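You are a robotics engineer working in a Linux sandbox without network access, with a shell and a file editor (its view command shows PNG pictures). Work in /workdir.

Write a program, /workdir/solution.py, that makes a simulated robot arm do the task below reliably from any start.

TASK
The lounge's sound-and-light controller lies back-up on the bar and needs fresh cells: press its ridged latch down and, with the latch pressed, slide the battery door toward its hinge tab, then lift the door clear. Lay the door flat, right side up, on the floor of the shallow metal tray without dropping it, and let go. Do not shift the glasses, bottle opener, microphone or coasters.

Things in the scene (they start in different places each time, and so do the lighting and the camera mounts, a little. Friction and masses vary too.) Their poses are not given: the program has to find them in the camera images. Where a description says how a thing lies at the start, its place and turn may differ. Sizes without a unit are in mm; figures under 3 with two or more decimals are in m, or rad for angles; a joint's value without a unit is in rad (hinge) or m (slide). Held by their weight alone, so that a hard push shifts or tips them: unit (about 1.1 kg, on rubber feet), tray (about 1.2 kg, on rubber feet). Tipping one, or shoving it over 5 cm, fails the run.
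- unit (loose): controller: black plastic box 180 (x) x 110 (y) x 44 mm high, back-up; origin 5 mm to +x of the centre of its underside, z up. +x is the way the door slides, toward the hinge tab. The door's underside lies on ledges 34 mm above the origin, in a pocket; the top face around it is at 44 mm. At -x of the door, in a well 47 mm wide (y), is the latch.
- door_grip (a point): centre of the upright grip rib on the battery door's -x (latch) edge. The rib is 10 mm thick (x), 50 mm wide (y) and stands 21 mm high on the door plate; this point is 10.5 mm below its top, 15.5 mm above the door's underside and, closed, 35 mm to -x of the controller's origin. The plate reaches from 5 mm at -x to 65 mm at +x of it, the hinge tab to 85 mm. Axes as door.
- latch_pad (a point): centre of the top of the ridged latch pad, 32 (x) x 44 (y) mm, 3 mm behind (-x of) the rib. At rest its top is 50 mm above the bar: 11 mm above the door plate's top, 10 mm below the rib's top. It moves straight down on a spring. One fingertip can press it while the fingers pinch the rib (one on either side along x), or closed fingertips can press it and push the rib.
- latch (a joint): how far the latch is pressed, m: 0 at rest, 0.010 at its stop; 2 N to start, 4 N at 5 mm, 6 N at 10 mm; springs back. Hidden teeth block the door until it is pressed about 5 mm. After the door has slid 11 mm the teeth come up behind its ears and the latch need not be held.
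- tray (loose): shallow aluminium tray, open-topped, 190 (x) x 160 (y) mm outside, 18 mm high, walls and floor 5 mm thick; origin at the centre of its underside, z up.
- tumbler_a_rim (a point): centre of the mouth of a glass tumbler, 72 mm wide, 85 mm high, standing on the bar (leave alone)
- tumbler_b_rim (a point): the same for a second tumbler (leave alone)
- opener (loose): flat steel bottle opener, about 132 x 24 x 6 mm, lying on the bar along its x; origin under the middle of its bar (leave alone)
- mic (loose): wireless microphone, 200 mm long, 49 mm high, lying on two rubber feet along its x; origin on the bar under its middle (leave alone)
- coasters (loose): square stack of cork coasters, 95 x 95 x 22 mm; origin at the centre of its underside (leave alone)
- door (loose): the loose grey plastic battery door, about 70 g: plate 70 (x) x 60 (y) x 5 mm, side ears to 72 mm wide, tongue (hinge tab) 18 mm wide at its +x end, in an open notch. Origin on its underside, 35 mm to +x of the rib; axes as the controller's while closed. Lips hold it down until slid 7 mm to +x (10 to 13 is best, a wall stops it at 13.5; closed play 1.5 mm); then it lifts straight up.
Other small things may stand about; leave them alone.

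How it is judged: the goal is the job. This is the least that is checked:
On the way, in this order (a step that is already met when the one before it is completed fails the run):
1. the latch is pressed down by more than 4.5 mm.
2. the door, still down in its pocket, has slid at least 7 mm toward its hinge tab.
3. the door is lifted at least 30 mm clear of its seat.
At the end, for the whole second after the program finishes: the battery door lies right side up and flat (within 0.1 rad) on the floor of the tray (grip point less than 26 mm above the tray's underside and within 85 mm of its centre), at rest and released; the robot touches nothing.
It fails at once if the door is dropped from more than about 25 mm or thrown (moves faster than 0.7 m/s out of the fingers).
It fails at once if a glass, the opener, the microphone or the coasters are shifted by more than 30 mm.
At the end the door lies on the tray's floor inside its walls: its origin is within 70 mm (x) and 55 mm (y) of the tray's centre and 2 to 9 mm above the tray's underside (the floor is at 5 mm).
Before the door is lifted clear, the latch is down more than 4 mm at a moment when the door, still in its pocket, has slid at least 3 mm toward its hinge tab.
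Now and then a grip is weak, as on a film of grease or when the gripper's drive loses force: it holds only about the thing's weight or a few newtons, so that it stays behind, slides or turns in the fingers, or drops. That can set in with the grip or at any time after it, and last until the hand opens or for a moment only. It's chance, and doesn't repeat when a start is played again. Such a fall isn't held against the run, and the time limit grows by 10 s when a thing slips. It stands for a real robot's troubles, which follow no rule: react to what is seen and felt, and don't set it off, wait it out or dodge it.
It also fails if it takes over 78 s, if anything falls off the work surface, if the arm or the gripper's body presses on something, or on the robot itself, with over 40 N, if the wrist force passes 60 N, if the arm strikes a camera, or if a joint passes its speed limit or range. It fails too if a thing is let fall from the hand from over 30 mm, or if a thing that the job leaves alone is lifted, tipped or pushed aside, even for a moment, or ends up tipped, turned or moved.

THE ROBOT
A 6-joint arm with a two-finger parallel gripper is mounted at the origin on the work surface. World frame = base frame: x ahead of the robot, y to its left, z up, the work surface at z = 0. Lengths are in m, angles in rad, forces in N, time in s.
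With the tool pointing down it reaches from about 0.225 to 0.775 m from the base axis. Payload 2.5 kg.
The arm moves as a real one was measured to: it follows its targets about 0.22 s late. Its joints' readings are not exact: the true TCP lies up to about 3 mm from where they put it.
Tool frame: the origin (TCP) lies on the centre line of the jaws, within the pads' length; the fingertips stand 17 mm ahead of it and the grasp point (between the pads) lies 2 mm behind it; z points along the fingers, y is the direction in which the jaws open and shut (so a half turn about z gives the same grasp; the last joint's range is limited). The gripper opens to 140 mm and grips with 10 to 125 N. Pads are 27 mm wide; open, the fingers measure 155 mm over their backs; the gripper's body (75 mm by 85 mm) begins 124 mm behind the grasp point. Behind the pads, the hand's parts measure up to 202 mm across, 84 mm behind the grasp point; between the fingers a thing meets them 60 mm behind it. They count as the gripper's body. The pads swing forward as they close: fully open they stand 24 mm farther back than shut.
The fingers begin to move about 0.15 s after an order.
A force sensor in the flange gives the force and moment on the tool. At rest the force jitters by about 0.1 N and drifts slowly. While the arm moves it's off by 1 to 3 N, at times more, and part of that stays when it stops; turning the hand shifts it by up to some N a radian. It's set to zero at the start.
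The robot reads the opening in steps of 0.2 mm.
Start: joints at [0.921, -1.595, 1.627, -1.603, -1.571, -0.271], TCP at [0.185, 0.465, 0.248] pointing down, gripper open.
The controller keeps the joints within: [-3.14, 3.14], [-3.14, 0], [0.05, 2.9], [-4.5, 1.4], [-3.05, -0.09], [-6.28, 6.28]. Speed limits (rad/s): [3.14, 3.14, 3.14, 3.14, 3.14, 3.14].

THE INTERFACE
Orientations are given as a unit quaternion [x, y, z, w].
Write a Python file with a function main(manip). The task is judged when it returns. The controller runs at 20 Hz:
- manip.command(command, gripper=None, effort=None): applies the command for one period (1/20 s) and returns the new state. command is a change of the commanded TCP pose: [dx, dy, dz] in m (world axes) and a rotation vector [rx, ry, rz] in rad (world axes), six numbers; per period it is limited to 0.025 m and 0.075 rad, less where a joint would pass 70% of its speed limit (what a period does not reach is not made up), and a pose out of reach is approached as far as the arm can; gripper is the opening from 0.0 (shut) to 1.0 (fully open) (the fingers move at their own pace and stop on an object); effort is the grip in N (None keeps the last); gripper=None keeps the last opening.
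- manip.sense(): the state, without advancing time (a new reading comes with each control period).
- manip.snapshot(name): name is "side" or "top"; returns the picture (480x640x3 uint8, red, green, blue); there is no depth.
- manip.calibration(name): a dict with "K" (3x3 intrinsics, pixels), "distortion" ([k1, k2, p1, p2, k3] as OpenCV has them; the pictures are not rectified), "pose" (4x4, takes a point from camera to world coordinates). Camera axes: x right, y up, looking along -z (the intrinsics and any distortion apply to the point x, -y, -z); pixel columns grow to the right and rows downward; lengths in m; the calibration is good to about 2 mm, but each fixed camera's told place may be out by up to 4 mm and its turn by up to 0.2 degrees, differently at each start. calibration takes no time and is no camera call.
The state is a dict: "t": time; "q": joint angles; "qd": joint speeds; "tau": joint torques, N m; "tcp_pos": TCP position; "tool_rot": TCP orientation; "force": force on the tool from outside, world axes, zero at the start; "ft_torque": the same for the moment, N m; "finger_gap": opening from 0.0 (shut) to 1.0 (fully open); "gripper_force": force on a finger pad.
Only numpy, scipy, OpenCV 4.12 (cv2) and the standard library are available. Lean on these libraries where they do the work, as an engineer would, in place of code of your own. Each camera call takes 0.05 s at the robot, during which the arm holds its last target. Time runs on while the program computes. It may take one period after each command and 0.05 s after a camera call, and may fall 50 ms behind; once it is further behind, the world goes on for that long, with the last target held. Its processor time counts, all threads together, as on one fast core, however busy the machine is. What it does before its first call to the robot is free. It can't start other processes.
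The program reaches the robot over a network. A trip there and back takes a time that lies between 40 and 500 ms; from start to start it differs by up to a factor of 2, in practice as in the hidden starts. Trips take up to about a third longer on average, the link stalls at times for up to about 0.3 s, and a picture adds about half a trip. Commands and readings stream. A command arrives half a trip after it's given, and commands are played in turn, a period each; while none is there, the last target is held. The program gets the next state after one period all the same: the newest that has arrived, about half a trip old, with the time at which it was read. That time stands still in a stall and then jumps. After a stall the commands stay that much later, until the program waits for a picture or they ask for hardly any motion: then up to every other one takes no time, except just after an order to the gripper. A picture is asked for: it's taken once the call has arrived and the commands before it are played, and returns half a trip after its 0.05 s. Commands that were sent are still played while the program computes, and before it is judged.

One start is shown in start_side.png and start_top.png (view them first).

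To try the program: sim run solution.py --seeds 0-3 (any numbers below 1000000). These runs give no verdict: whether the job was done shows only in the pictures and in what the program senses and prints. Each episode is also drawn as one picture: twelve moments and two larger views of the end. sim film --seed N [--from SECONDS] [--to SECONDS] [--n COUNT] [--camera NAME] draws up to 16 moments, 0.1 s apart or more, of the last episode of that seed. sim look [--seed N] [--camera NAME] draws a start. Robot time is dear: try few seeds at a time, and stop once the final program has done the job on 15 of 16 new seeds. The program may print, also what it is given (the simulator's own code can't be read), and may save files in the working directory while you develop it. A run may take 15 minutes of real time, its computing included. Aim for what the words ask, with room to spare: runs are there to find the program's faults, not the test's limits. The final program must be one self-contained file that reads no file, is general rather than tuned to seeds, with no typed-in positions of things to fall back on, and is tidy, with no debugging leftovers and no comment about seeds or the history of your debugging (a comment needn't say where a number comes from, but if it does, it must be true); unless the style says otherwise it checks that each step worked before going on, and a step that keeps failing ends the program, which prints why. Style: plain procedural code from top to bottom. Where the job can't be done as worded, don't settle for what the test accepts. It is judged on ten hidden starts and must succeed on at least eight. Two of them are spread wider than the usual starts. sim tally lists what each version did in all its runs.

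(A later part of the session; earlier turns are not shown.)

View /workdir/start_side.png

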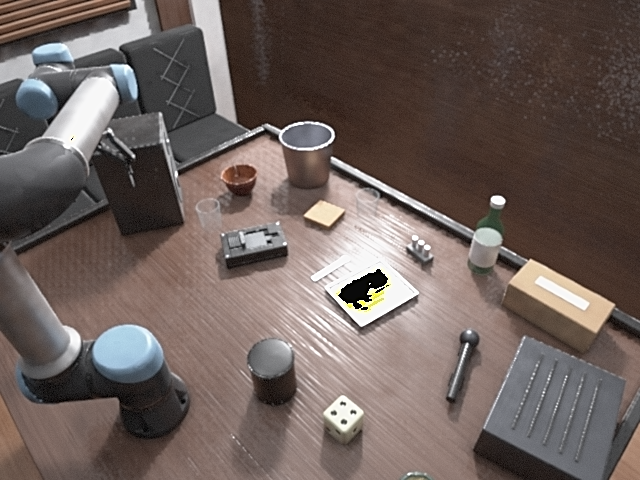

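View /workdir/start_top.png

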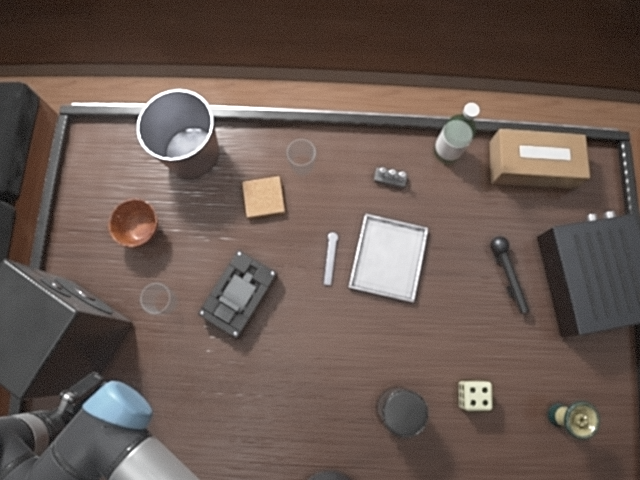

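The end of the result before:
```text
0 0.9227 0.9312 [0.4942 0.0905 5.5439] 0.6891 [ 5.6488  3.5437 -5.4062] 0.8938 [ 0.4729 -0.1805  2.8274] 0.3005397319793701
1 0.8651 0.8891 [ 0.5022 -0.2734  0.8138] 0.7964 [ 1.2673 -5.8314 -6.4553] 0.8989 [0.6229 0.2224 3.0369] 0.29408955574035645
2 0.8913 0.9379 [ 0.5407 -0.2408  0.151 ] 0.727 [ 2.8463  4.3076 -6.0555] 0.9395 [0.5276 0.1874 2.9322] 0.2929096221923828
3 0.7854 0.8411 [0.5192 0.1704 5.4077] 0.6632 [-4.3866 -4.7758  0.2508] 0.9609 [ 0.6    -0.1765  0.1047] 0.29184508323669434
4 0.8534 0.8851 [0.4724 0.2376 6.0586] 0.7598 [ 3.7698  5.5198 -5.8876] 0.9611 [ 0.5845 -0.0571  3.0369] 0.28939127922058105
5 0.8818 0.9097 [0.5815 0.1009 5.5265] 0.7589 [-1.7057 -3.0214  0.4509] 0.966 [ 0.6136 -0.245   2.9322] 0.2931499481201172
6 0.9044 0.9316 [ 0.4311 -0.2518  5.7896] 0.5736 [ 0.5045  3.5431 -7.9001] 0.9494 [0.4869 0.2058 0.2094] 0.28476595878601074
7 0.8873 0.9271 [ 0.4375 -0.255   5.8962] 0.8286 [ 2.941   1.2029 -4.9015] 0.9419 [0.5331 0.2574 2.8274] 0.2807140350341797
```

```bash
cd /workdir; cat > exp1_body.py <<'E'

TIP=17*MM
LOG=[]
def step(arm,shift=np.zeros(3),turn=0.0,gap=None,effort=None):
    arm['pos']=arm['pos']+shift; arm['yaw']+=turn
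    s=arm['state']=arm['manip'].command([*shift,0,0,turn],None if gap is None else gap/0.14,effort)
    LOG.append([s['t'],*arm['pos'],*tip(arm),*s['force'],s['finger_gap']*140,s['gripper_force'],arm['phase'],*s['ft_torque']])
    return s
def tip(arm): return arm['state']['tcp_pos']-[0,0,TIP]
def wait(arm,sec,**k):
    for _ in range(round(sec*20)): step(arm,**k)
def move(arm,goal,yaw=None,speed=0.3,gap=None,settle=True):
    shift=np.array(goal)-arm['pos']; turn=0 if yaw is None else (yaw-arm['yaw']+np.pi/2)%np.pi-np.pi/2
    d=np.linalg.norm(shift)
    n=int(20*max(1.57*d/speed,1.57*abs(turn)/1.3,np.sqrt(5*d/1.0)))+1
    for f in np.diff((1-np.cos(np.linspace(0,np.pi,n+1)))/2): step(arm,shift*f,turn*f,gap); gap=None
    if settle:
        for _ in range(30):
            step(arm)
            if np.linalg.norm(tip(arm)-arm['pos'])<0.4*MM and abs(arm['state']['qd']).max()<0.01: break
def creep(arm,d,speed,dist,lim):
    f0=np.mean([step(arm)['force'] for _ in range(3)],0)
    for _ in range(int(dist/speed*20)):
        s=step(arm,d*speed/20)
        if -(s['force']-f0)@d>lim: return tip(arm)
def main(manip):
    cv2.setNumThreads(1)
    s=manip.sense()
    x=Rotation.from_quat(s['tool_rot']).apply([1,0,0])
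    arm=dict(manip=manip,state=s,pos=s['tcp_pos']-[0,0,TIP],yaw=np.arctan2(x[1],x[0]),phase=0)
    home=arm['pos'].copy();hy=arm['yaw']
    cal=manip.calibration('top');im=manip.snapshot('top');g=im.astype(np.float32).mean(2)
    _,p=search(g,cal,(.088,.053),.044,95,UNIT_LOOK,2*np.pi)
    pts=grid(.088,.053,.044,.0015);look=paint(pts,95,UNIT_LOOK)
    pts[(pts[...,0]>-.036)&(pts[...,0]<.06)&(abs(pts[...,1])<.034),2]=.039
    _,unit=refine(g,cal,pts,look,p)
    _,tray=search(im.min(2).astype(np.float32),cal,(.112,.097),.018,80,TRAY_LOOK,np.pi)
    ex=heading(unit[2]);up=np.array([0,0,1.])
    move(arm,to_world(unit,[-.059,0,.2]),unit[2],gap=0,settle=False)
    move(arm,to_world(unit,[-.059,0,.057]))
    arm['phase']=1
    c=creep(arm,-up,.006,.012,1.5);print('latch',c)
    wait(arm,.5)
    z0=c[2] if c is not None else .05
    arm['phase']=2
    move(arm,to_world(unit,[-.059,0,z0+.004]))
    arm['phase']=3
    c=creep(arm,ex,.005,.022,3);print('rib',(c-to_world(unit,[0,0,0]))@ex)
    arm['phase']=4
    move(arm,c-ex*.004)
    arm['phase']=5
    move(arm,c-ex*.004-up*.0115,speed=.02)
    arm['phase']=6
    move(arm,arm['pos']+ex*.0145,speed=.015)
    arm['phase']=7
    move(arm,arm['pos']-ex*.002,settle=False)
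    rib=c+ex*(.0105+.0135+.005)
    move(arm,arm['pos']+up*.028,settle=False)
    move(arm,[*rib[:2],arm['pos'][2]],unit[2]+np.pi/2,gap=.024)
    arm['phase']=8
    move(arm,[*rib[:2],z0-.005],speed=.04)
    arm['phase']=9
    wait(arm,1.2,gap=0,effort=30)
    arm['phase']=10
    move(arm,arm['pos']+up*.015,speed=.02)
    move(arm,arm['pos']+up*.035,settle=False)
    arm['phase']=11
    goal=np.array([*tray[:2],arm['pos'][2]])-ex*.038
    move(arm,goal,speed=.2,settle=False)
    move(arm,[*goal[:2],.024],speed=.15)
    arm['phase']=12
    c=creep(arm,-up,.005,.016,3);print('floor',c)
    move(arm,c)
    arm['phase']=13
    wait(arm,1,gap=.03)
    move(arm,arm['pos']+up*.18,settle=False)
    move(arm,home,hy)
    tag=f'{unit[0]*1000:.0f}'
    print(tag,unit,tray)
    np.savez(f'/workdir/d/exp_{tag}.npz',log=np.array(LOG),unit=unit,tray=tray,first=im,top=manip.snapshot('top'),side=manip.snapshot('side'))
E
cat vis.py exp1_body.py > exp1.py; sim run exp1.py --seeds 0-1
```

```text
seed 0: ran (41.24 s, 0.24 s of it while the program computed)
  peaks (forces smoothed over 0.04 s; joint_speed as a share of its limit): {'wrist_N': 16.5, 'joint_speed': 0.44}
  printed:
    latch [0.48138972 0.21575481 0.05164729]
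    rib -0.04674463006005971
    floor [ 0.57574143 -0.1473735   0.01763031]
    519 [0.51916515 0.17042051 5.40768426] [ 0.59999857 -0.17651427  0.10471976]
seed 1: ran (41.1 s, 0.24 s of it while the program computed)
  peaks (forces smoothed over 0.04 s; joint_speed as a share of its limit): {'wrist_N': 19.41, 'joint_speed': 0.39}
  printed:
    latch [ 0.46167551 -0.31629908  0.05170755]
    rib -0.048061118902857136
    floor [0.59682199 0.19475078 0.01786356]
    502 [ 0.50218385 -0.27336665  0.81380121] [0.62291733 0.22236981 3.0368729 ]
seed 0 drawn, picture: /workdir/pics/film_10_0.png
seed 1 drawn, picture: /workdir/pics/film_10_1.png
2 run
```

View /workdir/pics/film_10_0.png

```bash
cd /workdir; cat > pl.py <<'E'
import numpy as np,sys
d=np.load(sys.argv[1]);L=d['log'];u=d['unit'];c,s=np.cos(u[2]),np.sin(u[2]);R=np.array([[c,s,0],[-s,c,0],[0,0,1]])
ph=[int(x) for x in sys.argv[2].split(',')];st=int(sys.argv[3])
for k,r in enumerate(L):
    if r[12] in ph and k%st==0:
        a=R@(r[1:4]-[*u[:2],0])*1e3;b=R@(r[4:7]-[*u[:2],0])*1e3;f=R@r[7:10]
        print(f'{r[12]:.0f} {r[0]:.2f} c {a[0]:.1f} {a[2]:.1f} m {b[0]:.1f} {b[1]:.1f} {b[2]:.1f} f {f[0]:.1f} {f[1]:.1f} {f[2]:.1f} g {r[10]:.1f} {r[11]:.0f}')
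E
python3 pl.py d/exp_519.npz 1,2,3,4,5,6,7,8,9,10,12,13 2
```

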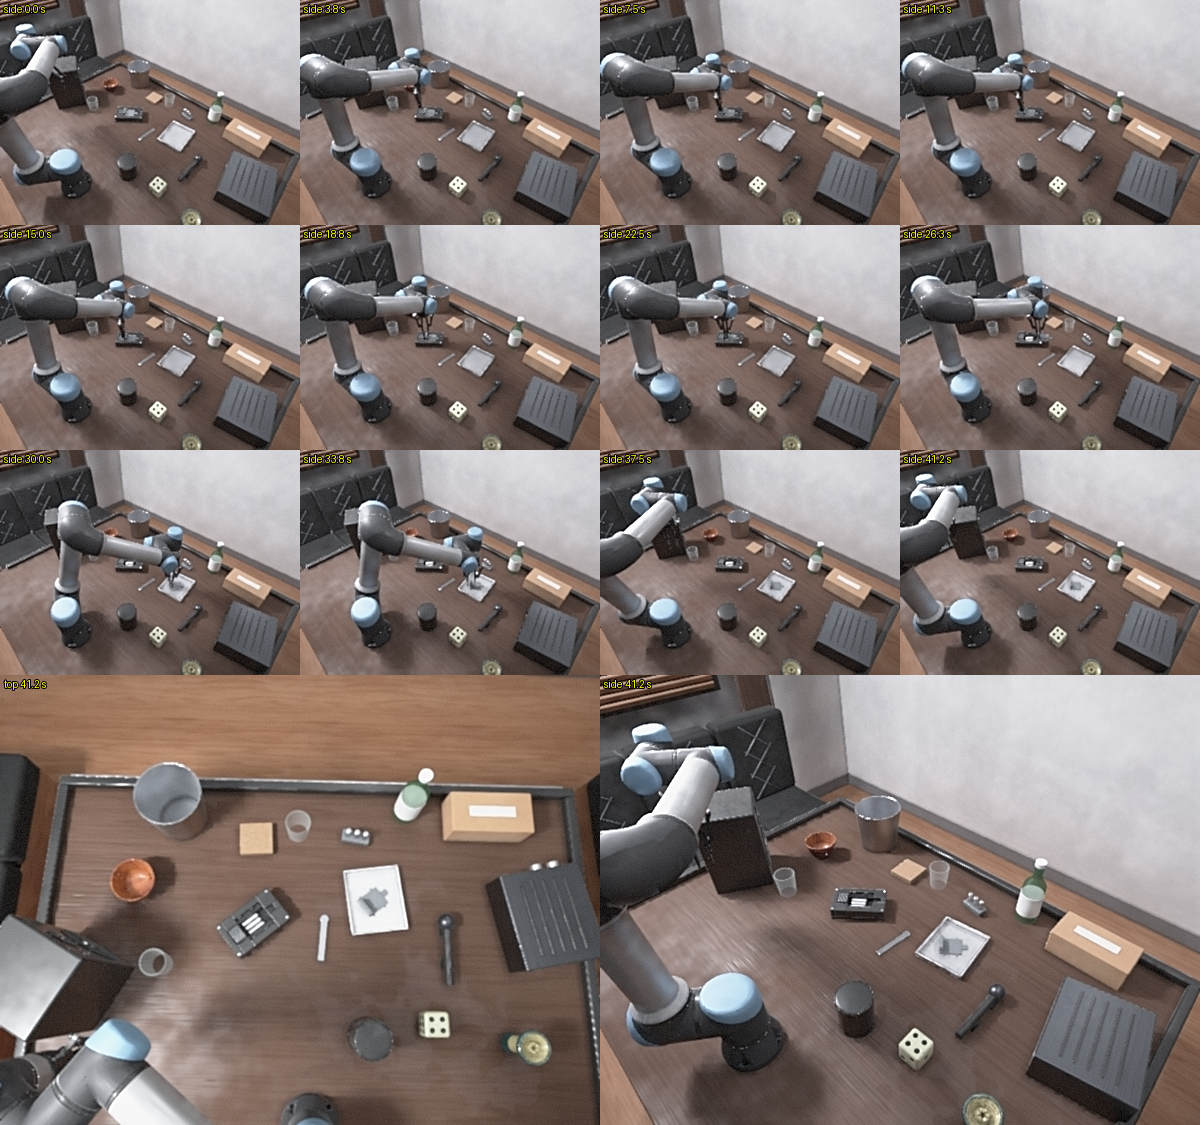

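```text
1 4.45 c -59.0 57.0 m -59.0 -0.0 57.1 f -3.5 -9.0 -0.4 g 0.0 0
1 4.57 c -59.0 56.7 m -59.0 0.0 57.0 f -3.3 -9.0 -0.2 g 0.0 0
1 4.67 c -59.0 56.1 m -59.0 0.0 57.0 f -3.2 -9.3 -0.4 g 0.0 0
1 4.76 c -59.0 55.5 m -59.0 0.0 57.0 f -3.4 -9.1 -0.4 g 0.0 0
1 4.86 c -59.0 54.9 m -59.0 -0.0 57.0 f -3.5 -9.2 -0.3 g 0.0 0
1 4.93 c -59.0 54.3 m -59.0 -0.0 57.0 f -3.5 -9.0 -0.2 g 0.0 0
1 5.05 c -59.0 53.7 m -59.0 0.0 56.7 f -3.5 -9.3 -0.0 g 0.0 0
1 5.16 c -59.0 53.1 m -59.0 0.0 56.3 f -3.5 -9.8 -0.2 g 0.0 0
1 5.27 c -59.0 52.5 m -59.0 0.0 55.7 f -3.1 -9.4 0.3 g 0.0 0
1 5.35 c -59.0 51.9 m -59.0 -0.0 55.2 f -3.6 -9.0 0.4 g 0.0 0
1 5.47 c -59.0 51.3 m -59.0 0.0 54.5 f -3.5 -9.3 0.2 g 0.0 0
1 5.54 c -59.0 50.7 m -59.0 -0.0 54.1 f -3.1 -9.4 -0.1 g 0.0 0
1 5.64 c -59.0 50.1 m -59.0 0.0 53.5 f -3.6 -9.4 -0.1 g 0.0 0
1 5.76 c -59.0 49.5 m -59.0 0.0 52.8 f -3.2 -9.2 0.0 g 0.0 0
1 5.85 c -59.0 48.9 m -59.0 0.0 52.2 f -3.5 -9.0 -0.1 g 0.0 0
1 5.96 c -59.0 48.3 m -59.0 0.0 51.6 f -3.9 -9.7 1.8 g 0.0 1
1 6.07 c -59.0 48.3 m -59.0 0.0 51.0 f -4.2 -9.5 2.3 g 0.0 1
1 6.17 c -59.0 48.3 m -59.0 0.0 50.5 f -4.4 -9.8 2.4 g 0.0 1
1 6.26 c -59.0 48.3 m -59.0 0.0 49.9 f -4.1 -9.9 2.3 g 0.0 1
1 6.35 c -59.0 48.3 m -59.0 0.1 49.4 f -4.3 -9.6 2.9 g 0.0 1
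1 6.46 c -59.0 48.3 m -59.0 0.1 48.9 f -4.2 -9.9 2.9 g 0.0 1
2 6.56 c -59.0 52.0 m -59.0 0.1 48.6 f -4.1 -10.1 3.0 g 0.0 2
2 6.64 c -59.0 55.6 m -59.0 0.1 48.6 f -4.2 -9.9 3.4 g 0.0 2
2 6.75 c -59.0 55.6 m -59.0 0.1 48.5 f -4.4 -9.6 3.5 g 0.0 2
2 6.87 c -59.0 55.6 m -59.0 0.1 48.5 f -4.5 -9.9 3.1 g 0.0 2
2 6.96 c -59.0 55.6 m -59.0 0.0 49.1 f -4.4 -10.1 2.6 g 0.0 1
2 7.06 c -59.0 55.6 m -59.0 0.0 51.4 f -4.3 -10.2 1.6 g -0.0 1
2 7.16 c -59.0 55.6 m -59.0 0.0 53.6 f -3.8 -8.8 0.4 g 0.0 0
2 7.23 c -59.0 55.6 m -59.0 0.0 54.5 f -3.8 -8.6 -0.4 g 0.0 0
2 7.35 c -59.0 55.6 m -59.0 0.0 55.2 f -3.4 -8.7 -0.4 g 0.0 0
3 7.46 c -59.0 55.6 m -59.0 0.0 55.5 f -3.4 -9.1 -0.6 g 0.0 0
3 7.57 c -59.0 55.6 m -59.0 0.0 55.6 f -3.2 -8.8 -0.6 g 0.0 0
3 7.66 c -58.5 55.6 m -59.0 0.0 55.6 f -3.3 -8.6 -0.7 g 0.0 0
3 7.75 c -58.0 55.6 m -59.0 0.0 55.6 f -3.3 -8.8 -0.9 g 0.0 0
3 7.86 c -57.5 55.6 m -59.0 -0.0 55.6 f -3.2 -8.8 -0.8 g 0.0 0
3 7.97 c -57.0 55.6 m -59.0 0.0 55.6 f -3.2 -8.8 -0.8 g 0.0 0
3 8.07 c -56.5 55.6 m -58.9 0.0 55.6 f -3.4 -8.7 -0.6 g 0.0 0
3 8.14 c -56.0 55.6 m -58.7 0.0 55.6 f -3.4 -8.7 -0.4 g 0.0 0
3 8.26 c -55.5 55.6 m -58.2 0.0 55.7 f -3.2 -8.6 -0.3 g 0.0 0
3 8.36 c -55.0 55.6 m -57.7 0.0 55.6 f -3.2 -9.3 -0.2 g 0.0 0
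3 8.44 c -54.5 55.6 m -57.3 -0.0 55.6 f -3.8 -9.4 -0.1 g 0.0 0
3 8.56 c -54.0 55.6 m -56.7 0.0 55.6 f -3.6 -8.8 0.0 g 0.0 0
3 8.66 c -53.5 55.6 m -56.2 0.0 55.6 f -3.6 -9.4 -0.5 g 0.0 0
3 8.77 c -53.0 55.6 m -55.7 -0.0 55.6 f -3.5 -8.9 -0.4 g 0.0 0
3 8.85 c -52.5 55.6 m -55.3 0.0 55.6 f -3.8 -9.0 -0.4 g 0.0 0
3 8.94 c -52.0 55.6 m -54.8 -0.0 55.6 f -3.7 -9.2 -0.3 g 0.0 0
3 9.06 c -51.5 55.6 m -54.2 -0.0 55.6 f -3.9 -9.7 -0.3 g 0.0 0
3 9.15 c -51.0 55.6 m -53.8 -0.0 55.6 f -3.7 -9.4 -0.2 g 0.0 0
3 9.26 c -50.5 55.6 m -53.2 -0.0 55.6 f -3.8 -9.6 0.1 g 0.0 0
3 9.36 c -50.0 55.6 m -52.7 -0.0 55.6 f -3.9 -9.0 -0.1 g 0.0 0
3 9.45 c -49.5 55.6 m -52.3 0.0 55.6 f -3.8 -9.3 -0.2 g 0.0 0
3 9.56 c -49.0 55.6 m -51.7 0.0 55.6 f -3.7 -9.0 -0.2 g 0.0 0
3 9.65 c -48.5 55.6 m -51.3 0.0 55.7 f -3.4 -9.7 0.0 g 0.0 0
3 9.76 c -48.0 55.6 m -50.8 0.0 55.6 f -3.3 -9.6 -0.2 g 0.0 0
3 9.87 c -47.5 55.6 m -50.3 -0.0 55.6 f -3.5 -9.5 -0.3 g 0.0 0
3 9.94 c -47.0 55.6 m -50.0 -0.0 55.6 f -3.5 -9.3 0.1 g 0.0 0
3 10.04 c -46.5 55.6 m -49.5 -0.0 55.6 f -3.8 -9.7 0.1 g 0.0 0
3 10.16 c -46.0 55.6 m -48.9 -0.0 55.6 f -3.8 -9.0 0.2 g 0.0 0
3 10.25 c -45.5 55.6 m -48.5 -0.0 55.6 f -4.1 -9.4 0.3 g 0.0 0
3 10.36 c -45.0 55.6 m -47.9 0.0 55.6 f -3.5 -9.4 0.3 g 0.0 0
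3 10.46 c -44.5 55.6 m -47.4 -0.0 55.6 f -4.0 -9.1 0.1 g 0.0 0
3 10.56 c -44.0 55.6 m -47.0 -0.0 55.6 f -5.1 -9.5 0.6 g -0.0 1
3 10.67 c -43.5 55.6 m -46.7 0.0 55.6 f -7.5 -9.5 2.1 g -0.0 2
4 10.77 c -47.1 55.6 m -46.6 0.0 55.6 f -10.3 -10.0 3.6 g -0.0 3
4 10.86 c -50.7 55.6 m -46.4 0.0 55.6 f -11.6 -10.1 4.3 g -0.0 4
4 10.95 c -50.7 55.6 m -45.8 0.1 55.6 f -10.7 -9.4 3.0 g -0.0 3
4 11.05 c -50.7 55.6 m -45.4 0.1 55.6 f -10.6 -9.2 2.8 g -0.0 3
4 11.15 c -50.7 55.6 m -45.1 0.1 55.6 f -10.1 -9.4 2.2 g -0.0 3
4 11.25 c -50.7 55.6 m -45.9 0.0 55.6 f -3.4 -9.5 -0.4 g -0.0 0
4 11.37 c -50.7 55.6 m -48.4 0.0 55.6 f -3.9 -9.7 -0.3 g -0.0 0
4 11.46 c -50.7 55.6 m -49.6 0.0 55.6 f -3.1 -9.0 -0.4 g -0.0 0
4 11.55 c -50.7 55.6 m -50.2 0.0 55.6 f -3.5 -8.8 -0.3 g -0.0 0
5 11.64 c -50.7 55.5 m -50.5 -0.0 55.6 f -3.5 -9.4 0.0 g -0.0 0
5 11.76 c -50.7 54.9 m -50.7 0.0 55.6 f -3.4 -9.0 -0.2 g -0.0 0
5 11.87 c -50.7 53.8 m -50.7 -0.0 55.6 f -3.3 -9.2 -0.2 g -0.0 0
5 11.96 c -50.7 52.2 m -50.7 -0.0 55.6 f -3.2 -8.8 -0.3 g -0.0 0
5 12.05 c -50.7 50.3 m -50.7 -0.0 55.6 f -3.4 -9.1 -0.4 g -0.0 0
5 12.15 c -50.7 48.5 m -50.7 0.0 55.5 f -3.1 -8.8 -0.3 g -0.0 0
5 12.27 c -50.7 46.7 m -50.7 0.0 54.8 f -3.5 -9.4 -0.3 g -0.0 0
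5 12.37 c -50.7 45.3 m -50.7 0.0 53.8 f -3.7 -8.9 0.2 g -0.0 0
5 12.46 c -50.7 44.4 m -50.7 0.0 52.6 f -3.9 -9.2 -0.0 g -0.0 0
5 12.57 c -50.7 44.1 m -50.7 0.0 50.9 f -4.4 -9.2 2.3 g -0.0 1
5 12.67 c -50.7 44.1 m -50.7 0.1 49.2 f -4.3 -10.2 2.8 g 0.0 1
5 12.77 c -50.7 44.1 m -50.8 0.1 47.6 f -4.5 -9.8 3.8 g 0.0 2
5 12.86 c -50.7 44.1 m -50.7 0.1 46.3 f -4.4 -10.1 4.0 g 0.0 2
5 12.94 c -50.7 44.1 m -50.8 0.1 45.5 f -4.3 -10.4 4.5 g 0.0 2
5 13.06 c -50.7 44.1 m -50.8 0.1 44.8 f -4.2 -10.3 4.8 g 0.0 2
5 13.16 c -50.7 44.1 m -50.8 0.1 44.6 f -4.3 -10.4 5.1 g 0.0 2
6 13.26 c -50.7 44.1 m -50.8 0.1 44.5 f -4.3 -10.4 5.0 g 0.0 2
6 13.35 c -50.4 44.1 m -50.7 0.1 44.4 f -4.4 -10.6 5.2 g 0.0 2
6 13.46 c -49.8 44.1 m -50.8 0.1 44.4 f -4.6 -10.6 4.9 g 0.0 2
6 13.56 c -49.0 44.1 m -50.8 0.1 44.4 f -4.4 -10.8 5.2 g 0.0 2
6 13.65 c -47.9 44.1 m -50.7 0.1 44.4 f -4.7 -10.5 5.1 g 0.0 2
6 13.74 c -46.7 44.1 m -50.7 0.1 44.4 f -4.6 -10.6 5.1 g 0.0 2
6 13.85 c -45.3 44.1 m -50.6 0.1 44.3 f -6.2 -10.6 5.2 g 0.0 2
6 13.95 c -43.9 44.1 m -50.4 0.1 44.3 f -8.6 -10.7 5.3 g -0.0 2
6 14.06 c -42.4 44.1 m -49.7 0.2 44.3 f -8.8 -9.7 5.1 g -0.0 2
6 14.15 c -41.0 44.1 m -48.8 0.2 44.3 f -9.0 -9.3 4.9 g -0.0 2
6 14.25 c -39.7 44.1 m -47.7 0.2 44.3 f -8.7 -9.4 5.1 g -0.0 2
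6 14.37 c -38.5 44.1 m -46.2 0.3 44.3 f -8.8 -9.4 4.8 g -0.0 2
6 14.46 c -37.5 44.1 m -45.0 0.3 44.3 f -8.5 -9.4 4.7 g -0.0 3
6 14.57 c -36.8 44.1 m -43.4 0.3 44.3 f -8.6 -9.6 5.0 g -0.0 3
6 14.66 c -36.4 44.1 m -42.2 0.3 44.3 f -8.9 -9.4 4.3 g -0.0 3
6 14.76 c -36.2 44.1 m -40.9 0.3 44.3 f -8.8 -9.2 4.4 g -0.0 3
6 14.86 c -36.2 44.1 m -39.7 0.3 44.3 f -8.8 -9.4 4.6 g -0.0 3
6 14.96 c -36.2 44.1 m -38.7 0.3 44.3 f -9.0 -9.0 4.8 g -0.0 3
6 15.06 c -36.2 44.1 m -37.9 0.3 44.3 f -9.1 -9.1 4.8 g -0.0 3
6 15.17 c -36.2 44.1 m -37.3 0.3 44.3 f -9.2 -9.7 5.0 g -0.0 3
6 15.24 c -36.2 44.1 m -37.1 0.3 44.3 f -8.8 -9.2 5.0 g -0.0 3
6 15.36 c -36.2 44.1 m -36.9 0.3 44.3 f -9.0 -9.5 5.1 g -0.0 3
6 15.45 c -36.2 44.1 m -36.9 0.3 44.3 f -9.3 -9.3 5.2 g -0.0 3
6 15.56 c -36.2 44.1 m -36.9 0.3 44.3 f -9.3 -9.8 5.3 g -0.0 3
6 15.66 c -36.2 44.1 m -36.9 0.3 44.3 f -9.3 -9.5 4.9 g -0.0 3
6 15.76 c -36.2 44.1 m -36.9 0.3 44.3 f -9.3 -9.4 5.3 g -0.0 3
6 15.86 c -36.2 44.1 m -36.9 0.3 44.3 f -9.4 -9.6 5.1 g -0.0 3
6 15.96 c -36.2 44.1 m -36.9 0.3 44.3 f -9.4 -9.6 5.1 g -0.0 3
6 16.06 c -36.2 44.1 m -36.9 0.3 44.3 f -9.2 -9.4 5.0 g -0.0 3
6 16.14 c -36.2 44.1 m -36.9 0.3 44.3 f -9.4 -9.4 5.2 g -0.0 3
6 16.25 c -36.2 44.1 m -36.9 0.3 44.3 f -9.4 -9.5 5.0 g -0.0 3
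7 16.36 c -38.2 44.1 m -36.9 0.3 44.3 f -9.5 -9.3 5.2 g -0.0 3
7 16.40 c -38.2 48.2 m -36.9 0.3 44.3 f -9.5 -9.7 5.0 g -0.0 3
7 16.53 c -38.2 58.1 m -36.9 0.3 44.3 f -9.5 -9.7 5.3 g -0.0 3
7 16.63 c -38.2 68.0 m -36.9 0.3 44.3 f -9.3 -9.7 5.2 g -0.0 3
7 16.77 c -38.2 72.1 m -37.1 0.3 44.3 f -7.9 -9.5 4.6 g -0.0 2
7 16.85 c -38.1 72.1 m -37.3 0.3 44.5 f -4.8 -9.0 4.5 g -0.0 2
7 16.95 c -37.7 72.1 m -37.5 0.2 46.6 f -1.2 -9.1 2.6 g -0.0 2
7 17.06 c -37.0 72.1 m -37.8 0.1 52.5 f -3.4 -8.9 -0.2 g 0.0 0
7 17.17 c -36.1 72.1 m -38.1 0.1 60.7 f -3.7 -9.2 -0.1 g 0.0 0
7 17.25 c -34.9 72.1 m -38.1 0.2 65.9 f -3.7 -9.7 -0.1 g 0.0 0
7 17.34 c -33.6 72.1 m -38.1 0.1 69.2 f -3.2 -9.3 -0.7 g 11.9 0
7 17.46 c -32.1 72.1 m -37.9 0.1 71.1 f -3.4 -9.5 -0.8 g 24.0 0
7 17.54 c -30.5 72.1 m -37.5 0.0 71.6 f -3.8 -8.6 -1.0 g 24.0 0
7 17.64 c -28.8 72.1 m -36.9 0.0 71.9 f -3.6 -7.8 -1.1 g 24.0 0
7 17.75 c -27.1 72.1 m -35.9 0.0 72.0 f -4.4 -7.6 -0.5 g 24.0 0
7 17.86 c -25.5 72.1 m -34.7 0.0 72.1 f -4.1 -6.0 -0.9 g 24.0 0
7 17.96 c -23.9 72.1 m -33.3 0.0 72.1 f -4.5 -5.5 0.5 g 24.0 0
7 18.05 c -22.4 72.1 m -32.0 0.0 72.1 f -3.9 -4.7 0.1 g 24.0 0
7 18.15 c -21.1 72.1 m -30.4 0.0 72.1 f -3.4 -4.0 -0.6 g 24.0 0
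7 18.27 c -19.9 72.1 m -28.5 0.0 72.1 f -2.4 -2.3 -0.7 g 24.0 0
7 18.33 c -19.0 72.1 m -27.4 0.0 72.1 f -1.6 -1.7 0.2 g 24.0 0
7 18.46 c -18.3 72.1 m -25.4 0.0 72.1 f -1.0 -0.6 -0.0 g 24.0 0
7 18.54 c -17.9 72.1 m -24.1 0.0 72.1 f -0.9 0.0 0.4 g 24.0 0
7 18.63 c -17.7 72.1 m -22.7 0.0 72.1 f -0.3 0.8 -0.8 g 24.0 0
7 18.76 c -17.7 72.1 m -21.1 0.0 72.1 f 1.3 1.4 0.3 g 24.0 0
7 18.86 c -17.7 72.1 m -20.0 -0.0 72.1 f 1.9 2.0 -0.2 g 24.0 0
7 18.96 c -17.7 72.1 m -19.1 0.0 72.1 f 3.0 1.9 -0.2 g 24.0 0
7 19.06 c -17.7 72.1 m -18.5 -0.0 72.1 f 3.5 1.7 -0.1 g 24.0 0
7 19.17 c -17.7 72.1 m -18.1 -0.0 72.1 f 3.2 2.2 -0.2 g 24.0 0
7 19.26 c -17.7 72.1 m -17.9 -0.0 72.1 f 3.0 2.0 -0.3 g 24.0 0
7 19.37 c -17.7 72.1 m -17.8 0.0 72.1 f 3.3 1.4 -0.7 g 24.0 0
7 19.44 c -17.7 72.1 m -17.8 -0.0 72.1 f 3.3 1.9 -0.6 g 24.0 0
7 19.56 c -17.7 72.1 m -17.8 -0.0 72.1 f 3.6 2.2 -0.2 g 24.0 0
8 19.66 c -17.7 71.5 m -17.7 0.0 72.1 f 3.1 2.2 -0.3 g 24.0 0
8 19.75 c -17.7 69.7 m -17.7 0.0 72.1 f 3.4 2.0 -0.4 g 24.0 0
8 19.85 c -17.7 66.9 m -17.7 -0.0 72.1 f 3.3 2.1 -0.3 g 24.0 0
8 19.96 c -17.7 63.3 m -17.7 0.0 72.1 f 3.4 2.2 -0.1 g 24.0 0
8 20.05 c -17.7 59.4 m -17.7 0.0 72.0 f 3.3 2.0 -0.3 g 24.0 0
8 20.16 c -17.7 55.4 m -17.7 0.0 71.3 f 3.7 2.3 -0.1 g 24.0 0
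8 20.25 c -17.7 51.9 m -17.7 0.0 70.0 f 3.7 1.9 -0.2 g 24.0 0
8 20.35 c -17.7 49.1 m -17.7 0.0 67.7 f 4.0 1.6 0.1 g 24.0 0
8 20.45 c -17.7 47.3 m -17.7 0.0 64.6 f 4.0 2.1 -0.1 g 24.0 0
8 20.56 c -17.7 46.6 m -17.7 0.0 60.7 f 4.2 2.2 0.1 g 24.0 0
8 20.67 c -17.7 46.6 m -17.7 0.0 56.7 f 4.0 2.4 -0.4 g 24.0 0
8 20.73 c -17.7 46.6 m -17.7 0.0 54.4 f 3.4 2.1 0.2 g 24.0 0
8 20.87 c -17.7 46.6 m -17.7 0.0 50.5 f 4.0 1.5 1.9 g 24.0 1
8 20.94 c -17.7 46.6 m -17.7 0.1 49.0 f 3.9 1.2 2.0 g 24.0 1
8 21.07 c -17.7 46.6 m -17.7 0.1 47.6 f 3.9 1.3 3.1 g 24.0 1
8 21.16 c -17.7 46.6 m -17.7 0.1 47.2 f 4.0 1.3 3.5 g 24.0 1
8 21.27 c -17.7 46.6 m -17.6 0.1 47.0 f 3.8 1.4 3.9 g 24.0 1
9 21.34 c -17.7 46.6 m -17.6 0.1 47.0 f 3.8 1.2 3.9 g 24.0 1
9 21.46 c -17.7 46.6 m -17.6 0.1 46.9 f 3.5 1.5 3.7 g 24.0 1
9 21.55 c -17.7 46.6 m -17.6 0.1 46.9 f 3.3 1.2 3.9 g 24.0 1
9 21.65 c -17.7 46.6 m -17.6 0.1 46.9 f 3.5 1.5 4.0 g 24.0 1
9 21.75 c -17.7 46.6 m -17.6 0.1 46.9 f 3.3 1.5 3.8 g 24.0 1
9 21.87 c -17.7 46.6 m -17.7 0.0 46.7 f 4.5 2.1 2.1 g 8.4 32
9 21.96 c -17.7 46.6 m -17.7 0.1 46.8 f 3.8 1.8 1.9 g 8.4 32
9 22.06 c -17.7 46.6 m -17.7 0.1 46.8 f 3.7 1.6 2.0 g 8.4 32
9 22.16 c -17.7 46.6 m -17.7 0.1 46.8 f 3.7 1.5 1.9 g 8.4 32
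9 22.26 c -17.7 46.6 m -17.7 0.1 46.8 f 3.8 1.6 1.8 g 8.4 32
9 22.36 c -17.7 46.6 m -17.7 0.1 46.8 f 3.6 1.6 2.1 g 8.4 32
9 22.46 c -17.7 46.6 m -17.7 0.1 46.8 f 3.7 1.7 1.8 g 8.4 32
10 22.55 c -17.7 46.7 m -17.7 0.1 46.8 f 3.8 1.4 1.7 g 8.4 32
10 22.65 c -17.7 47.2 m -17.7 0.1 46.8 f 3.9 1.4 2.0 g 8.4 32
10 22.76 c -17.7 48.2 m -17.7 0.1 46.8 f 3.4 1.4 2.0 g 8.4 32
10 22.86 c -17.7 49.6 m -17.7 0.1 46.8 f 3.8 1.7 1.9 g 8.4 32
10 22.93 c -17.7 51.3 m -17.7 0.1 46.8 f 3.7 1.7 1.8 g 8.4 32
10 23.07 c -17.7 53.2 m -17.7 0.1 46.9 f 4.1 1.7 0.7 g 8.4 32
10 23.16 c -17.7 55.1 m -17.8 -0.0 47.2 f 3.8 1.6 -0.5 g 8.4 32
10 23.25 c -17.7 57.0 m -17.8 -0.1 47.8 f 3.7 1.8 -0.7 g 8.4 32
10 23.37 c -17.7 58.7 m -17.8 -0.1 49.2 f 3.7 2.1 -0.7 g 8.4 32
10 23.47 c -17.7 60.1 m -17.8 -0.1 50.7 f 3.9 1.7 -1.1 g 8.4 32
10 23.56 c -17.7 61.1 m -17.8 -0.1 52.3 f 4.3 2.3 -1.2 g 8.4 32
10 23.67 c -17.7 61.6 m -17.8 -0.1 54.3 f 3.8 1.2 -1.5 g 8.4 32
10 23.76 c -17.7 61.6 m -17.8 -0.0 56.0 f 4.0 1.9 -1.3 g 8.4 32
10 23.86 c -17.7 61.6 m -17.8 -0.0 57.7 f 4.1 1.9 -1.6 g 8.4 32
10 23.96 c -17.7 61.6 m -17.8 -0.0 59.2 f 3.9 2.5 -1.8 g 8.4 32
10 24.04 c -17.7 61.6 m -17.8 -0.0 60.1 f 3.8 2.1 -1.9 g 8.4 32
10 24.06 c -17.7 61.6 m -17.8 -0.0 60.3 f 4.0 2.0 -2.2 g 8.4 32
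10 24.06 c -17.7 61.6 m -17.8 -0.0 60.3 f 4.0 2.0 -2.2 g 8.4 32
10 24.35 c -17.7 62.7 m -17.8 -0.0 61.5 f 4.5 2.3 -1.6 g 8.4 32
10 24.46 c -17.7 70.4 m -17.8 -0.1 61.5 f 4.5 1.9 -1.5 g 8.4 32
10 24.54 c -17.7 82.2 m -17.8 -0.0 61.6 f 4.4 2.1 -1.5 g 8.4 32
10 24.66 c -17.7 92.6 m -17.8 -0.1 61.6 f 4.2 2.3 -1.5 g 8.4 32
10 24.76 c -17.7 96.6 m -17.8 -0.1 61.6 f 3.9 1.9 -1.7 g 8.4 32
12 29.26 c 280.2 24.0 m 280.1 -160.2 24.1 f 3.9 1.7 -0.8 g 8.4 32
12 29.37 c 280.2 23.8 m 280.1 -160.2 24.0 f 4.2 1.7 -0.6 g 8.4 32
12 29.44 c 280.2 23.2 m 280.1 -160.2 23.9 f 4.1 1.7 -1.0 g 8.4 32
12 29.56 c 280.2 22.8 m 280.1 -160.2 23.9 f 4.0 1.7 -0.9 g 8.4 32
12 29.66 c 280.2 22.2 m 280.1 -160.2 23.9 f 4.3 1.7 -0.9 g 8.4 32
12 29.77 c 280.2 21.8 m 280.1 -160.2 23.9 f 4.1 1.9 -0.9 g 8.4 32
12 29.86 c 280.2 21.2 m 280.1 -160.2 23.7 f 4.0 2.1 -0.6 g 8.4 32
12 29.97 c 280.2 20.7 m 280.1 -160.2 23.3 f 3.7 2.1 -0.5 g 8.4 32
12 30.05 c 280.2 20.2 m 280.1 -160.2 22.9 f 4.0 2.1 -0.8 g 8.4 32
12 30.15 c 280.2 19.7 m 280.1 -160.2 22.4 f 4.0 1.7 -0.4 g 8.4 32
12 30.15 c 280.2 19.2 m 280.1 -160.2 22.4 f 4.0 1.7 -0.4 g 8.4 32
12 30.35 c 280.2 18.7 m 280.1 -160.2 21.4 f 4.1 2.4 -1.0 g 8.4 32
12 30.46 c 280.2 18.2 m 280.1 -160.2 20.9 f 4.3 2.2 -0.5 g 8.4 32
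12 30.56 c 280.2 17.7 m 280.1 -160.2 20.6 f 4.2 1.9 -0.6 g 8.4 32
12 30.66 c 280.2 17.2 m 280.1 -160.2 20.4 f 4.5 2.2 -0.3 g 8.4 32
12 30.77 c 280.2 16.7 m 280.1 -160.2 20.0 f 4.0 2.0 -0.3 g 8.4 32
12 30.86 c 280.2 16.2 m 280.1 -160.2 19.6 f 4.0 2.2 -0.2 g 8.4 32
12 30.96 c 280.2 15.7 m 280.1 -160.2 19.1 f 4.1 1.7 0.0 g 8.4 32
12 31.07 c 280.2 15.2 m 280.1 -160.2 18.6 f 4.2 1.9 -0.3 g 8.4 32
12 31.16 c 280.2 14.7 m 280.1 -160.2 18.1 f 3.9 2.2 -0.3 g 8.4 32
12 31.26 c 280.2 14.2 m 280.2 -160.2 17.7 f 3.6 1.8 2.2 g 8.4 32
12 31.33 c 280.2 14.9 m 280.3 -160.1 17.5 f 3.3 1.6 4.6 g 8.4 32
12 31.44 c 280.3 17.6 m 280.5 -160.0 17.3 f 2.8 1.1 7.9 g 8.4 32
12 31.55 c 280.3 17.6 m 280.7 -160.0 17.0 f 2.3 0.5 11.4 g 8.4 33
12 31.66 c 280.3 17.6 m 280.9 -159.9 16.8 f 2.0 0.2 13.8 g 8.4 33
12 31.75 c 280.3 17.6 m 281.0 -159.8 16.5 f 1.2 -0.5 16.9 g 8.4 33
12 31.82 c 280.3 17.6 m 281.1 -159.8 16.3 f 2.1 -0.5 16.8 g 8.4 33
12 31.82 c 280.3 17.6 m 281.1 -159.8 16.3 f 2.1 -0.5 16.8 g 8.4 33
12 32.06 c 280.3 17.6 m 280.8 -159.9 16.8 f 4.3 2.5 3.5 g 8.4 32
12 32.16 c 280.3 17.6 m 280.4 -160.1 17.1 f 4.1 2.1 0.7 g 8.4 32
12 32.24 c 280.3 17.6 m 280.3 -160.1 17.3 f 4.0 2.0 -0.7 g 8.4 32
13 32.36 c 280.3 17.6 m 280.2 -160.2 17.4 f 4.1 2.2 -0.7 g 8.4 32
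13 32.46 c 280.3 17.6 m 280.2 -160.2 17.5 f 3.8 2.0 -0.7 g 8.4 32
13 32.56 c 280.3 17.6 m 280.2 -160.2 17.5 f 4.0 2.1 -0.8 g 8.4 32
13 32.67 c 280.3 17.6 m 280.2 -160.2 17.5 f 4.0 2.1 -0.8 g 8.4 32
13 32.76 c 280.3 17.6 m 280.2 -160.2 17.5 f 3.9 1.8 -0.6 g 9.3 17
13 32.86 c 280.3 17.6 m 280.3 -160.2 17.6 f 3.6 1.8 0.0 g 29.4 0
13 32.96 c 280.3 17.6 m 280.3 -160.1 17.6 f 3.9 1.9 -0.3 g 30.1 0
13 33.06 c 280.3 17.6 m 280.3 -160.1 17.6 f 3.7 1.5 -0.0 g 30.1 0
13 33.16 c 280.3 17.6 m 280.3 -160.1 17.6 f 3.7 1.9 -0.0 g 30.1 0
13 33.24 c 280.3 17.6 m 280.3 -160.1 17.6 f 3.9 2.0 0.1 g 30.1 0
13 33.37 c 280.3 22.5 m 280.3 -160.1 17.6 f 3.9 1.6 0.2 g 30.1 0
13 33.46 c 280.3 36.6 m 280.3 -160.1 17.6 f 3.6 1.9 0.2 g 30.1 0
13 33.56 c 280.3 58.4 m 280.3 -160.1 17.6 f 4.0 1.8 0.2 g 30.1 0
13 33.66 c 280.3 85.5 m 280.3 -160.1 17.6 f 3.7 1.5 -0.1 g 30.1 0
13 33.75 c 280.3 115.1 m 280.2 -160.2 18.1 f 4.0 1.8 -0.7 g 30.1 0
13 33.83 c 280.3 143.8 m 280.1 -160.2 20.9 f 4.5 2.4 -1.0 g 30.1 0
13 33.96 c 280.3 168.6 m 280.2 -160.2 33.0 f 4.0 1.8 -1.1 g 30.1 0
13 34.07 c 280.3 186.8 m 280.5 -160.1 52.1 f 3.9 1.9 -1.7 g 30.1 0
13 34.16 c 280.3 196.4 m 280.9 -159.9 73.3 f 4.4 1.5 -0.3 g 30.1 0
13 34.27 c 280.0 197.6 m 281.3 -159.7 102.1 f 4.4 1.7 -1.0 g 30.1 0
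13 34.36 c 277.6 197.8 m 281.5 -159.6 127.1 f 4.6 2.4 -0.1 g 30.1 0
13 34.46 c 272.8 198.0 m 281.6 -159.6 152.2 f 3.6 2.3 0.1 g 30.1 0
13 34.56 c 265.7 198.3 m 281.3 -159.7 172.5 f 2.8 1.6 0.8 g 30.1 0
13 34.65 c 256.3 198.7 m 281.0 -159.8 185.0 f 3.9 2.2 1.3 g 30.1 0
13 34.75 c 244.6 199.3 m 280.2 -159.9 192.2 f 4.4 2.1 0.3 g 30.1 0
13 34.85 c 230.8 199.9 m 278.3 -159.8 195.4 f 4.1 2.2 -0.4 g 30.1 0
13 34.95 c 214.9 200.7 m 274.6 -159.4 196.9 f 4.7 2.0 -0.4 g 30.1 0
13 35.06 c 197.1 201.5 m 268.3 -158.6 197.8 f 4.8 1.9 -0.6 g 30.1 0
13 35.15 c 177.4 202.4 m 260.9 -157.6 198.4 f 5.4 1.5 -0.5 g 30.1 0
13 35.24 c 156.0 203.4 m 251.6 -156.4 198.9 f 4.8 1.7 0.6 g 30.1 0
13 35.37 c 133.0 204.5 m 236.1 -154.3 199.8 f 4.8 2.2 0.3 g 30.1 0
13 35.46 c 108.6 205.6 m 222.6 -152.5 200.4 f 4.4 0.8 0.5 g 30.1 0
13 35.56 c 83.0 206.8 m 205.9 -150.3 201.3 f 5.0 1.7 0.2 g 30.1 0
13 35.65 c 56.3 208.1 m 189.0 -148.1 202.1 f 4.2 1.9 -0.6 g 30.1 0
13 35.73 c 28.6 209.4 m 172.2 -145.8 202.9 f 3.3 1.7 0.0 g 30.1 0
13 35.85 c 0.3 210.7 m 146.9 -142.4 204.2 f 2.6 2.0 -0.4 g 30.1 0
13 35.95 c -28.6 212.0 m 123.5 -139.3 205.3 f 2.8 2.7 0.3 g 30.1 0
13 36.06 c -57.8 213.4 m 96.7 -135.7 206.6 f 2.9 2.4 0.3 g 30.1 0
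13 36.15 c -87.2 214.8 m 72.9 -132.6 207.7 f 2.7 0.9 -0.1 g 30.1 0
13 36.24 c -116.5 216.1 m 48.2 -129.3 208.8 f 2.7 0.1 -0.6 g 30.1 0
13 36.35 c -145.6 217.5 m 18.2 -125.3 210.2 f 2.9 -0.5 -0.2 g 30.1 0
13 36.46 c -174.3 218.8 m -12.6 -121.2 211.5 f 2.8 1.0 -0.2 g 30.1 0
13 36.57 c -202.3 220.1 m -43.9 -117.1 212.9 f 1.6 1.6 0.1 g 30.1 0
13 36.65 c -229.5 221.4 m -68.2 -114.0 214.0 f 2.4 0.5 -1.0 g 30.1 0
13 36.76 c -255.7 222.6 m -99.7 -109.9 215.5 f 1.6 0.7 0.1 g 30.1 0
13 36.86 c -280.7 223.8 m -128.7 -106.2 216.8 f 1.8 -0.1 -0.3 g 30.1 0
13 36.95 c -304.4 224.9 m -155.0 -102.8 218.0 f 1.5 1.7 0.1 g 30.1 0
13 37.05 c -326.6 225.9 m -183.2 -99.3 219.2 f 2.8 0.3 0.0 g 30.1 0
13 37.17 c -347.2 226.9 m -215.2 -95.3 220.8 f 1.3 0.1 -0.6 g 30.1 0
13 37.25 c -365.9 227.7 m -237.4 -92.5 221.9 f 1.4 0.5 0.1 g 30.1 0
13 37.36 c -382.8 228.5 m -265.1 -89.1 223.2 f 1.1 1.2 0.6 g 30.1 0
13 37.46 c -397.7 229.2 m -289.4 -86.2 224.3 f 1.2 -0.2 -0.5 g 30.1 0
13 37.55 c -410.4 229.8 m -310.5 -83.6 225.3 f 1.3 -0.3 -1.1 g 30.1 0
13 37.65 c -421.0 230.3 m -332.0 -81.0 226.4 f 0.1 -0.6 0.6 g 30.1 0
13 37.75 c -429.3 230.7 m -351.9 -78.6 227.3 f 0.7 0.4 -0.1 g 30.1 0
13 37.86 c -435.2 231.0 m -371.4 -76.3 228.2 f -0.1 -0.5 0.3 g 30.1 0
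13 37.95 c -438.8 231.1 m -386.2 -74.5 228.8 f 0.5 0.8 0.5 g 30.1 0
13 38.06 c -440.0 231.2 m -401.4 -72.7 229.5 f -0.4 0.1 -0.6 g 30.1 0
13 38.15 c -440.0 231.2 m -412.3 -71.4 230.0 f -0.0 -0.2 0.0 g 30.1 0
13 38.26 c -440.0 231.2 m -422.8 -70.2 230.5 f -0.4 0.1 -0.5 g 30.1 0
13 38.36 c -440.0 231.2 m -430.1 -69.4 230.8 f -0.1 -0.1 0.4 g 30.1 0
13 38.47 c -440.0 231.2 m -435.3 -68.8 231.0 f -0.2 -0.2 -0.1 g 30.1 0
13 38.56 c -440.0 231.2 m -437.8 -68.5 231.1 f -0.1 0.0 -0.2 g 30.1 0
13 38.66 c -440.0 231.2 m -439.1 -68.4 231.1 f -0.6 -0.1 -0.3 g 30.1 0
13 38.76 c -440.0 231.2 m -439.6 -68.3 231.2 f 0.3 0.2 -0.1 g 30.1 0
```

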